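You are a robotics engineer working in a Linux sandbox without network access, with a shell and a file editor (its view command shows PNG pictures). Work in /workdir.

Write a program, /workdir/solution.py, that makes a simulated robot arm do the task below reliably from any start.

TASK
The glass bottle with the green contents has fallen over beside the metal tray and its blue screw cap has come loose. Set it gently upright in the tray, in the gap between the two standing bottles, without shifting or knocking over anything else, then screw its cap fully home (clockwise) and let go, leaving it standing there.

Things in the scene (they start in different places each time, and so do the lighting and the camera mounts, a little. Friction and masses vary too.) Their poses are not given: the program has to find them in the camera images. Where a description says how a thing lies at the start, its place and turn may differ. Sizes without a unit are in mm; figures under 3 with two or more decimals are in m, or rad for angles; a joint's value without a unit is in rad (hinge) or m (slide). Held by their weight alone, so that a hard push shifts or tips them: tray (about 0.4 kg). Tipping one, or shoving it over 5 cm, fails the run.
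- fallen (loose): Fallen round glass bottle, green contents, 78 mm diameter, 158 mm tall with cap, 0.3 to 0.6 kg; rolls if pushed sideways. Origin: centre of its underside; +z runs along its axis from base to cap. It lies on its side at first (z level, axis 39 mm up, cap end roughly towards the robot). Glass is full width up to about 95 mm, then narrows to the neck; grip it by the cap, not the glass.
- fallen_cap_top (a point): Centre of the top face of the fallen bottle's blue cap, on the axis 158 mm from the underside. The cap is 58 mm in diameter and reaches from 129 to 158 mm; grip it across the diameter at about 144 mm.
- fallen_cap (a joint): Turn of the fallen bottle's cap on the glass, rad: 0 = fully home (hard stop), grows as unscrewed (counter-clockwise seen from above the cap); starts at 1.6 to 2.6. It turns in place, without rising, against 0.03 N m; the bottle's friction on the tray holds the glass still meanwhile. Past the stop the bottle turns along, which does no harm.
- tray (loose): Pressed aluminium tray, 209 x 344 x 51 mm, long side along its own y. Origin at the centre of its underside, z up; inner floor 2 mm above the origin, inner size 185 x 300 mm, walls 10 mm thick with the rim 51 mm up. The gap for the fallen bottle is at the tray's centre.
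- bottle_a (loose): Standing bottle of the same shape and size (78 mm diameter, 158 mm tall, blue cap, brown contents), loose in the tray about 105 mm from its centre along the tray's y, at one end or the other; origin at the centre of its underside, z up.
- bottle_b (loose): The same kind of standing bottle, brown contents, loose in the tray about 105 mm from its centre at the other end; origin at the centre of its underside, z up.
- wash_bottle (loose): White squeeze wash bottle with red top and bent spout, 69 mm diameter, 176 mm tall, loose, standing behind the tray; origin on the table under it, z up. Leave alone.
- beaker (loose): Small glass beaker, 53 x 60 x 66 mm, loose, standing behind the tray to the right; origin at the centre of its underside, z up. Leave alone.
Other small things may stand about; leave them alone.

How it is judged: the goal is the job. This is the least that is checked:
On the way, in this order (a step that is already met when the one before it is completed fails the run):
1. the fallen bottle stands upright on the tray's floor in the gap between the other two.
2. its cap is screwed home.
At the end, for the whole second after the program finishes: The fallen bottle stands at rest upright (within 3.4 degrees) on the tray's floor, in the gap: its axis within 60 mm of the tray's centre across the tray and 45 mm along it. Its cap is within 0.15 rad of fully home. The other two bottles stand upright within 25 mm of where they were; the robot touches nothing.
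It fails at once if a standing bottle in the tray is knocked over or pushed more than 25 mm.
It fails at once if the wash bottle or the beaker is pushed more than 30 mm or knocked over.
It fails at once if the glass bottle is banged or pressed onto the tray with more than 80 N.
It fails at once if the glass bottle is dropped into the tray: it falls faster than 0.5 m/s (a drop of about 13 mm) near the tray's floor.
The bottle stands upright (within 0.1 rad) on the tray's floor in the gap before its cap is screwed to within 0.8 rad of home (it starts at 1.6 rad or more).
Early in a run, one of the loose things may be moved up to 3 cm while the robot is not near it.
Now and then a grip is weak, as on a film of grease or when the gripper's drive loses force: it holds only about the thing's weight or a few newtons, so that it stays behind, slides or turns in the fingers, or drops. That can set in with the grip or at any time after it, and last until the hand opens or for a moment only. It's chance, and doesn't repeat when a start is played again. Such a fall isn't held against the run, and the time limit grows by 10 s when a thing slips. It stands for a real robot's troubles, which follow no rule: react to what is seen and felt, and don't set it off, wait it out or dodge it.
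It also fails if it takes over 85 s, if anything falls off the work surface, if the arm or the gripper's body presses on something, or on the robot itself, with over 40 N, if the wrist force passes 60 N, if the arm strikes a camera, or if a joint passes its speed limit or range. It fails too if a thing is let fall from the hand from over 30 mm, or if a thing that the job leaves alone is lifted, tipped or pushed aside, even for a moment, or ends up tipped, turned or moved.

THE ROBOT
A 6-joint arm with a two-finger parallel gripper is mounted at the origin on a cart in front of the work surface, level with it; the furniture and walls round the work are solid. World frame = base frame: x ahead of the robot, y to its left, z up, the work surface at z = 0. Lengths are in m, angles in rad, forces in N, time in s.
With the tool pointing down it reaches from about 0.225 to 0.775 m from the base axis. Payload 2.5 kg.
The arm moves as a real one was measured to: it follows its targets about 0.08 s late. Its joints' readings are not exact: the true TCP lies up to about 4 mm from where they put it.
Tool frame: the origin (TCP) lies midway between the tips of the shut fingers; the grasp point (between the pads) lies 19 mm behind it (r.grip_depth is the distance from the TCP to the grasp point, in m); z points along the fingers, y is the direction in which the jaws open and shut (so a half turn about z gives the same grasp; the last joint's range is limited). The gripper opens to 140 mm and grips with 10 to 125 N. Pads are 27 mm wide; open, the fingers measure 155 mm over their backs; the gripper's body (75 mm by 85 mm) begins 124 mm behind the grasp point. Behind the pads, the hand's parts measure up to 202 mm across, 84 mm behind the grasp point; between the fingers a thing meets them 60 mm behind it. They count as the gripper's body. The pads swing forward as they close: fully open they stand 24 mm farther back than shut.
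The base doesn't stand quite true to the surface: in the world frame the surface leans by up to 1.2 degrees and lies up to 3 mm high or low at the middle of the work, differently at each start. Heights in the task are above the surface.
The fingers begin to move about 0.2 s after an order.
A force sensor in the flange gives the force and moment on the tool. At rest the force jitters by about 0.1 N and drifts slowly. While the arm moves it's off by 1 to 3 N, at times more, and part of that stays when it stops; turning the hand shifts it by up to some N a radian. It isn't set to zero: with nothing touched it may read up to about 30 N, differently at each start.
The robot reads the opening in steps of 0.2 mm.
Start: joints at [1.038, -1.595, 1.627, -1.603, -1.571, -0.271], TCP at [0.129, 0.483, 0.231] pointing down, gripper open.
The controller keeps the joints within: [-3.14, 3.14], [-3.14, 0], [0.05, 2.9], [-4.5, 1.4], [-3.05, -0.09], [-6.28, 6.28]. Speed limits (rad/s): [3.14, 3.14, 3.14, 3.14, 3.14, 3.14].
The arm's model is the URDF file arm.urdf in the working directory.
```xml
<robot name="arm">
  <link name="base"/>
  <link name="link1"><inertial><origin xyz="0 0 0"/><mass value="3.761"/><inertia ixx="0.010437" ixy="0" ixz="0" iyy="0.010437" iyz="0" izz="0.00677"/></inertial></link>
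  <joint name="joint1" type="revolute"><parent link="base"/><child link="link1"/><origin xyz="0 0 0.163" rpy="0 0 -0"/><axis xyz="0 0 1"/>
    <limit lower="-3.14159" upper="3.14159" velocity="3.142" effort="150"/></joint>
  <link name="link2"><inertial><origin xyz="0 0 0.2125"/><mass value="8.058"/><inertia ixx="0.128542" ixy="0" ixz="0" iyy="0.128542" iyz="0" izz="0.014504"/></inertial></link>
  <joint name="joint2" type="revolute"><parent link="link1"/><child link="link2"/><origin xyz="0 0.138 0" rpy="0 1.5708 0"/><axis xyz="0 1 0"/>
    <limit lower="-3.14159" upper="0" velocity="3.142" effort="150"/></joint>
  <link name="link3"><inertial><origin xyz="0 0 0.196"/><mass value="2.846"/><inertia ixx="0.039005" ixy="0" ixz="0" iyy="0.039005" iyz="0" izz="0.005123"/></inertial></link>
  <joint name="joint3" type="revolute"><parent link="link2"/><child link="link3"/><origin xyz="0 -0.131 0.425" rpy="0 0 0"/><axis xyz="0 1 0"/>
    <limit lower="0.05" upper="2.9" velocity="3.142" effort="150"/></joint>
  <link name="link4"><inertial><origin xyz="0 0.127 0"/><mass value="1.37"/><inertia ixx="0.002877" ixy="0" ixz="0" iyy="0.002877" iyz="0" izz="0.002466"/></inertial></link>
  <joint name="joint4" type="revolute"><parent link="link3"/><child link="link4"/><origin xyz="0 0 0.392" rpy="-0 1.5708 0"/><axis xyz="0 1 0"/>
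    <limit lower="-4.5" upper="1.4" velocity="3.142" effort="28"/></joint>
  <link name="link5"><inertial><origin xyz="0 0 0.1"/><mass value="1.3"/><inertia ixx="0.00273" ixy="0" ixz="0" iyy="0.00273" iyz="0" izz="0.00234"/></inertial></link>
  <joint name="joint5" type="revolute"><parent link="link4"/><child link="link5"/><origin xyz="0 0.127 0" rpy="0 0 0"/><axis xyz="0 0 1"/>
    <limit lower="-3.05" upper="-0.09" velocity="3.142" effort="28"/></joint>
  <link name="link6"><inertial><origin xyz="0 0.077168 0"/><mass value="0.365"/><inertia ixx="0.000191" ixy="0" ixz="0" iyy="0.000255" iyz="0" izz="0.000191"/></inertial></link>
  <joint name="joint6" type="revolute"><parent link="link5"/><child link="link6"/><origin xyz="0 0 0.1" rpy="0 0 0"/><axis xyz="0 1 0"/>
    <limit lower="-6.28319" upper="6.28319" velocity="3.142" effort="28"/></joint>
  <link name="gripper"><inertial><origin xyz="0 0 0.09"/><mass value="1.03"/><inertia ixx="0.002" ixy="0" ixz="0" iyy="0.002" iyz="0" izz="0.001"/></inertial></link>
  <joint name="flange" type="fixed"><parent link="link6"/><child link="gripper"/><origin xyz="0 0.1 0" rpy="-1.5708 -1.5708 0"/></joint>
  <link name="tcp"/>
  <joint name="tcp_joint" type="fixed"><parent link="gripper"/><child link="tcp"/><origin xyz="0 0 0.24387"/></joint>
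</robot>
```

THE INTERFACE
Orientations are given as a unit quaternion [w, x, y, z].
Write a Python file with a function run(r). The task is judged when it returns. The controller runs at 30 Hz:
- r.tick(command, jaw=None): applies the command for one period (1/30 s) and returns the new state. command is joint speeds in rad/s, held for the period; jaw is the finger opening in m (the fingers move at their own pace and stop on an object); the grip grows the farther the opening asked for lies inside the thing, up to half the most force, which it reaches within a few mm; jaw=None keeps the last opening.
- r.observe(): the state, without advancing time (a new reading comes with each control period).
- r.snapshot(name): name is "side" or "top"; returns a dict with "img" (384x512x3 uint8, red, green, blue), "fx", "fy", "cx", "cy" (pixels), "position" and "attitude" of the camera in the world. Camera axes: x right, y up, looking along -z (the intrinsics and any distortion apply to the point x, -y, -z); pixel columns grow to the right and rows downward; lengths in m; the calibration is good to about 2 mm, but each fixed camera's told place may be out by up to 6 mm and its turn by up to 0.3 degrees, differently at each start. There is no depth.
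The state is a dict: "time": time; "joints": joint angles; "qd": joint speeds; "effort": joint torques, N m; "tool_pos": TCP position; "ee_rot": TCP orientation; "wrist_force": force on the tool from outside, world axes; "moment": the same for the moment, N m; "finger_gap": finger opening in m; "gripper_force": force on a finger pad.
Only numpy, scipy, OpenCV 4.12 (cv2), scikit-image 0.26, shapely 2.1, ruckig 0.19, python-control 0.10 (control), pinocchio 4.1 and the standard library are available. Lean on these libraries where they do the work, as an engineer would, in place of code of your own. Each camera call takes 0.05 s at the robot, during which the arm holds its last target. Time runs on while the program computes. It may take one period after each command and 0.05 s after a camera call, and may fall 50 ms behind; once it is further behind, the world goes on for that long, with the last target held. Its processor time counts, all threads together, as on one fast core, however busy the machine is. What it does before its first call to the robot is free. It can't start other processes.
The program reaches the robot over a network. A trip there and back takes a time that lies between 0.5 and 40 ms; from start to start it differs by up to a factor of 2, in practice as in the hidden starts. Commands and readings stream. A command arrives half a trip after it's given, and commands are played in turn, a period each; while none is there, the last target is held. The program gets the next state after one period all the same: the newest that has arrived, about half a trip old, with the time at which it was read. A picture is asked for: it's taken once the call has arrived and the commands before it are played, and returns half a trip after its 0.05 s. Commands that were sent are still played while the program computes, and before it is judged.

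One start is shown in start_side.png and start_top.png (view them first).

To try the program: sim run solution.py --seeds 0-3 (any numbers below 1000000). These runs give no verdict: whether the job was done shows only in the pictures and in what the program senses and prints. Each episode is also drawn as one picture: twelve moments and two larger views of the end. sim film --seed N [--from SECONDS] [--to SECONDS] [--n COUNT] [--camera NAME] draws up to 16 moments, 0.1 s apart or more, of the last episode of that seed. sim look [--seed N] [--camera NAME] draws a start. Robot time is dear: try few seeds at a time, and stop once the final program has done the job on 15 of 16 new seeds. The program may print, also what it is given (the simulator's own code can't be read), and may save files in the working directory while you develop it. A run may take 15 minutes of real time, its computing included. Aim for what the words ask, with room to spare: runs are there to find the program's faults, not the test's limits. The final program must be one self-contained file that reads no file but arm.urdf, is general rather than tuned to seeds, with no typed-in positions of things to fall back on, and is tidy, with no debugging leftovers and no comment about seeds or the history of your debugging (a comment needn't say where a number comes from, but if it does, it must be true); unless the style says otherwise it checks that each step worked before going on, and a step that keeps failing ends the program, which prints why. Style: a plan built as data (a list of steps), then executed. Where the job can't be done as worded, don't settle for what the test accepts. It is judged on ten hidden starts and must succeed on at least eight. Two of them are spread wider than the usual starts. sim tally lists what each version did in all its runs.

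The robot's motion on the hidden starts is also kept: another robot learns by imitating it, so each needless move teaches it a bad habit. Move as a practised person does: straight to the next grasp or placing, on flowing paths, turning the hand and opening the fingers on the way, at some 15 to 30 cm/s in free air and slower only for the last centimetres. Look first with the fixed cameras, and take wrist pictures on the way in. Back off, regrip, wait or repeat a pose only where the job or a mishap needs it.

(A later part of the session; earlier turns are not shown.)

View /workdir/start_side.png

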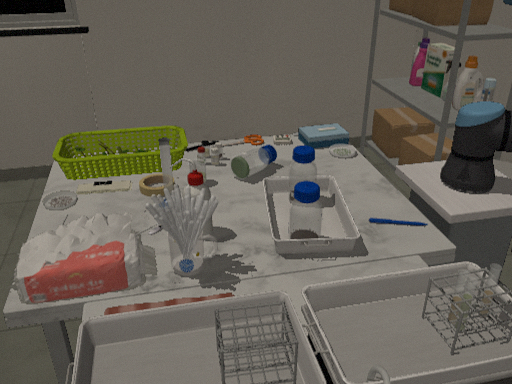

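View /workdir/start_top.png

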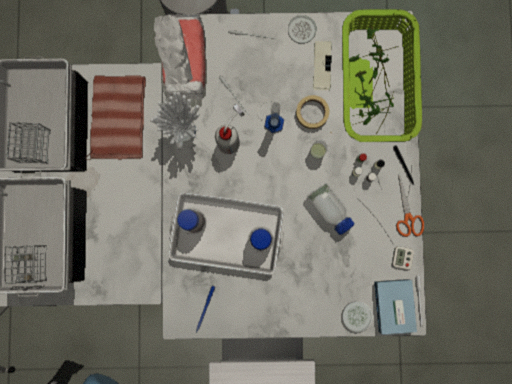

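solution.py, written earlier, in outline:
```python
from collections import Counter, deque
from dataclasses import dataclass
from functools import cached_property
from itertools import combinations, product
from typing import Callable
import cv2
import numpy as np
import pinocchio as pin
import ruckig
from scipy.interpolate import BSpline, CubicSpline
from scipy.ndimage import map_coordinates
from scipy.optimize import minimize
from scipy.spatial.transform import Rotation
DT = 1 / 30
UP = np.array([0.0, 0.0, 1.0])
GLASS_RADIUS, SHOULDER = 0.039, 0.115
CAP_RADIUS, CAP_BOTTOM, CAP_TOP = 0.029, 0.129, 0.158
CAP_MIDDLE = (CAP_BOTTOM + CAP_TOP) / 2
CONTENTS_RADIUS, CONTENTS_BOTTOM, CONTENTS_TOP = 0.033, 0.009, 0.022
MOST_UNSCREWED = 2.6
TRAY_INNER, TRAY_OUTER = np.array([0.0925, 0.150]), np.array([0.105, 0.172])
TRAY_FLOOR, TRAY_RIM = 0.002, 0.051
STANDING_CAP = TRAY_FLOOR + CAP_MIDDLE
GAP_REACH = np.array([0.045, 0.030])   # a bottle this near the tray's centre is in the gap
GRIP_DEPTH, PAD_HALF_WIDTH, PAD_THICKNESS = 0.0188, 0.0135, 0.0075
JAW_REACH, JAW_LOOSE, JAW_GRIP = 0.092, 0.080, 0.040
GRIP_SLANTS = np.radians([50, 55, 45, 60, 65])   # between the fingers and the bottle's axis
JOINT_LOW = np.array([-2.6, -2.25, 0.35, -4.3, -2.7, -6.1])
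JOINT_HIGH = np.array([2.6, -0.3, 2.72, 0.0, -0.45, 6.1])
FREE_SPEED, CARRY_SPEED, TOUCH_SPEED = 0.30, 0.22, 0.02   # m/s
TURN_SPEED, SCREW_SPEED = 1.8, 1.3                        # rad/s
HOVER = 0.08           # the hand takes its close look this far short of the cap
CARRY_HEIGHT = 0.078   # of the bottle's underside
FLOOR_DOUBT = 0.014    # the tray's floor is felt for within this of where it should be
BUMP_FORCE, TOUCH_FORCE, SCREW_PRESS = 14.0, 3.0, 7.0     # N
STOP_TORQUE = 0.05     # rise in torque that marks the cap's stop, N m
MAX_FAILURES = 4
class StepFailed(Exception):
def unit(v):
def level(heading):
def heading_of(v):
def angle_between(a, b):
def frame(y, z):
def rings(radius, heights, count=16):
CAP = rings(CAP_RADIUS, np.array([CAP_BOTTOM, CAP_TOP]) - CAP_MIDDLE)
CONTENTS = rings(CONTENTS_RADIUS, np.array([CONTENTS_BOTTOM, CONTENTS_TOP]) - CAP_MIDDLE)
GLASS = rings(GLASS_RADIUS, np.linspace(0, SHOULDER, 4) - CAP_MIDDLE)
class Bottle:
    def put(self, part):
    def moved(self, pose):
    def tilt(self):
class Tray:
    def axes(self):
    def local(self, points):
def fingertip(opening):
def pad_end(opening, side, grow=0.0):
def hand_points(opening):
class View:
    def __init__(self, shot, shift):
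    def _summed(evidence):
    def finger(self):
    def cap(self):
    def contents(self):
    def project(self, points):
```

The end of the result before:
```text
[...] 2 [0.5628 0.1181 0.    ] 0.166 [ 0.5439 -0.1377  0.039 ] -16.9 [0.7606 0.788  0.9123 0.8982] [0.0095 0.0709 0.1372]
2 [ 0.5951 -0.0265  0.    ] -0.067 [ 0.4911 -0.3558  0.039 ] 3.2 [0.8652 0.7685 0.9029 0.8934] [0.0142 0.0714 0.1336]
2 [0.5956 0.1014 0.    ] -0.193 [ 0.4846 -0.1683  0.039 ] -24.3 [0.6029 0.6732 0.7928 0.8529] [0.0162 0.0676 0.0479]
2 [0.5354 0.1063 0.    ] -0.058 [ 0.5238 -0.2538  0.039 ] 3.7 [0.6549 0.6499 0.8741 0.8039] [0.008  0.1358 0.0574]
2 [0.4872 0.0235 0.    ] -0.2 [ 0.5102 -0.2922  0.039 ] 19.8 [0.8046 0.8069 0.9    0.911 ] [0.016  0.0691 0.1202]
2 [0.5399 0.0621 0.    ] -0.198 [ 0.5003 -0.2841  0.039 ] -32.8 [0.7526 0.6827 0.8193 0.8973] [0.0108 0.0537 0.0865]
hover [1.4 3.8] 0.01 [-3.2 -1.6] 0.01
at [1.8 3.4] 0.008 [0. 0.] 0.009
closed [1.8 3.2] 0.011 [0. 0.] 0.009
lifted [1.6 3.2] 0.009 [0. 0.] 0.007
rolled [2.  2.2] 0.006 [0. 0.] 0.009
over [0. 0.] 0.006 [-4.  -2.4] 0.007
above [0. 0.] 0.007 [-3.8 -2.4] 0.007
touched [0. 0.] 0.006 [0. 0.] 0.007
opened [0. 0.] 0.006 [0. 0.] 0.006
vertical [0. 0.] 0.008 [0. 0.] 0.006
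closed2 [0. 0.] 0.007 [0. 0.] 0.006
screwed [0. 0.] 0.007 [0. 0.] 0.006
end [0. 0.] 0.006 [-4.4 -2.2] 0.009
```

```bash
cd /workdir; cat > dev/t2.py <<'E'
import sys;sys.path.insert(0,'.')
from solution import *
import pickle
np.set_printoptions(precision=2,suppress=True,linewidth=200)
log,pics=pickle.load(open('data/exp1.pkl','rb'));K=Kinematics();T=[]
for n,sh in(('top',[1.8,3]),('side',[-3.8,-2.2])):
  for d in [pics[i] for i in (1,5,6,9)]:
    v=View(d[n],np.array(sh));H=K.pose(d['s']['joints']);g=d['s']['finger_gap']
    c=np.round(v.project(H.translation)).astype(int);k=10;o=c-24
    a=cv2.resize(np.clip(v.value[o[1]:o[1]+48,o[0]:o[0]+48]*230,0,255).astype(np.uint8),None,fx=k,fy=k,interpolation=cv2.INTER_NEAREST);a=cv2.cvtColor(a,8)
    for s in(-1,1):cv2.polylines(a,[((v.outline(H.translation+pad_end(g,s)@H.rotation.T)-o+.5)*k).astype(np.int32)],True,(0,0,255))
    T.append(a)
    if d['tag']=='over' and n=='top':print(v.value[c[1]-8:c[1]+10,c[0]:c[0]+18])
cv2.imwrite('/tmp/m0.png',np.vstack([np.hstack(T[:4]),np.hstack(T[4:])]))
E
python dev/t2.py
```

View /tmp/m0.png

```text
[[1.07 1.06 1.09 1.1  1.01 0.63 0.13 0.06 0.51 1.01 1.12 1.08 1.1  1.12 1.09 1.08 1.12 1.11]
 [1.06 1.07 1.05 1.08 1.07 0.89 0.39 0.02 0.27 0.76 1.03 1.09 1.11 1.09 1.1  1.06 1.14 1.12]
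 [1.04 1.07 1.05 1.07 1.08 1.02 0.68 0.16 0.04 0.42 0.82 1.08 1.12 1.09 1.13 1.11 1.12 1.14]
 [1.08 1.06 1.06 1.08 1.07 1.06 0.95 0.36 0.02 0.16 0.61 1.01 1.09 1.09 1.11 1.14 1.13 1.1 ]
 [1.06 1.08 1.06 1.06 1.06 1.06 1.04 0.63 0.19 0.06 0.36 0.71 0.8  0.94 1.06 1.14 1.12 1.12]
 [1.06 1.06 1.04 1.06 1.05 1.07 1.08 0.93 0.39 0.03 0.11 0.32 0.36 0.48 0.81 1.14 1.17 1.13]
 [1.07 1.06 1.05 1.08 1.07 1.08 1.09 1.04 0.63 0.19 0.01 0.08 0.07 0.17 0.53 1.07 1.16 1.14]
 [1.04 1.07 1.04 1.08 1.05 1.08 1.08 1.1  0.91 0.46 0.08 0.   0.   0.04 0.3  0.82 1.13 1.16]
 [1.06 1.07 1.1  1.09 1.09 1.09 1.08 1.1  1.06 0.66 0.27 0.12 0.   0.06 0.12 0.55 1.04 1.18]
 [1.07 1.06 1.05 1.08 1.05 1.04 1.08 1.1  1.13 0.96 0.54 0.14 0.   0.04 0.06 0.33 0.81 1.11]
 [1.09 1.08 1.11 1.09 1.06 1.06 1.08 1.1  1.11 1.04 0.73 0.29 0.09 0.04 0.01 0.11 0.45 0.85]
 [1.09 1.09 1.09 1.1  1.08 1.06 1.09 1.09 1.11 1.1  0.98 0.55 0.17 0.04 0.01 0.06 0.2  0.65]
 [1.12 1.09 1.1  1.06 1.07 1.06 1.1  1.08 1.1  1.13 1.08 0.75 0.28 0.05 0.04 0.04 0.11 0.43]
 [1.08 1.1  1.14 1.12 1.09 1.08 1.09 1.12 1.09 1.12 1.13 0.97 0.57 0.19 0.   0.1  0.   0.14]
 [1.11 1.11 1.09 1.09 1.1  1.13 1.11 1.08 1.09 1.14 1.11 1.07 0.72 0.32 0.01 0.03 0.06 0.04]
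 [1.12 1.11 1.11 1.12 1.11 1.14 1.1  1.09 1.12 1.14 1.15 1.13 0.99 0.65 0.21 0.05 0.   0.08]
 [1.14 1.11 1.11 1.11 1.13 1.13 1.11 1.12 1.12 1.1  1.14 1.15 1.16 0.94 0.39 0.04 0.04 0.09]
 [1.12 1.12 1.09 1.08 1.15 1.12 1.08 1.15 1.12 1.12 1.11 1.16 1.16 1.09 0.71 0.19 0.03 0.04]]
```

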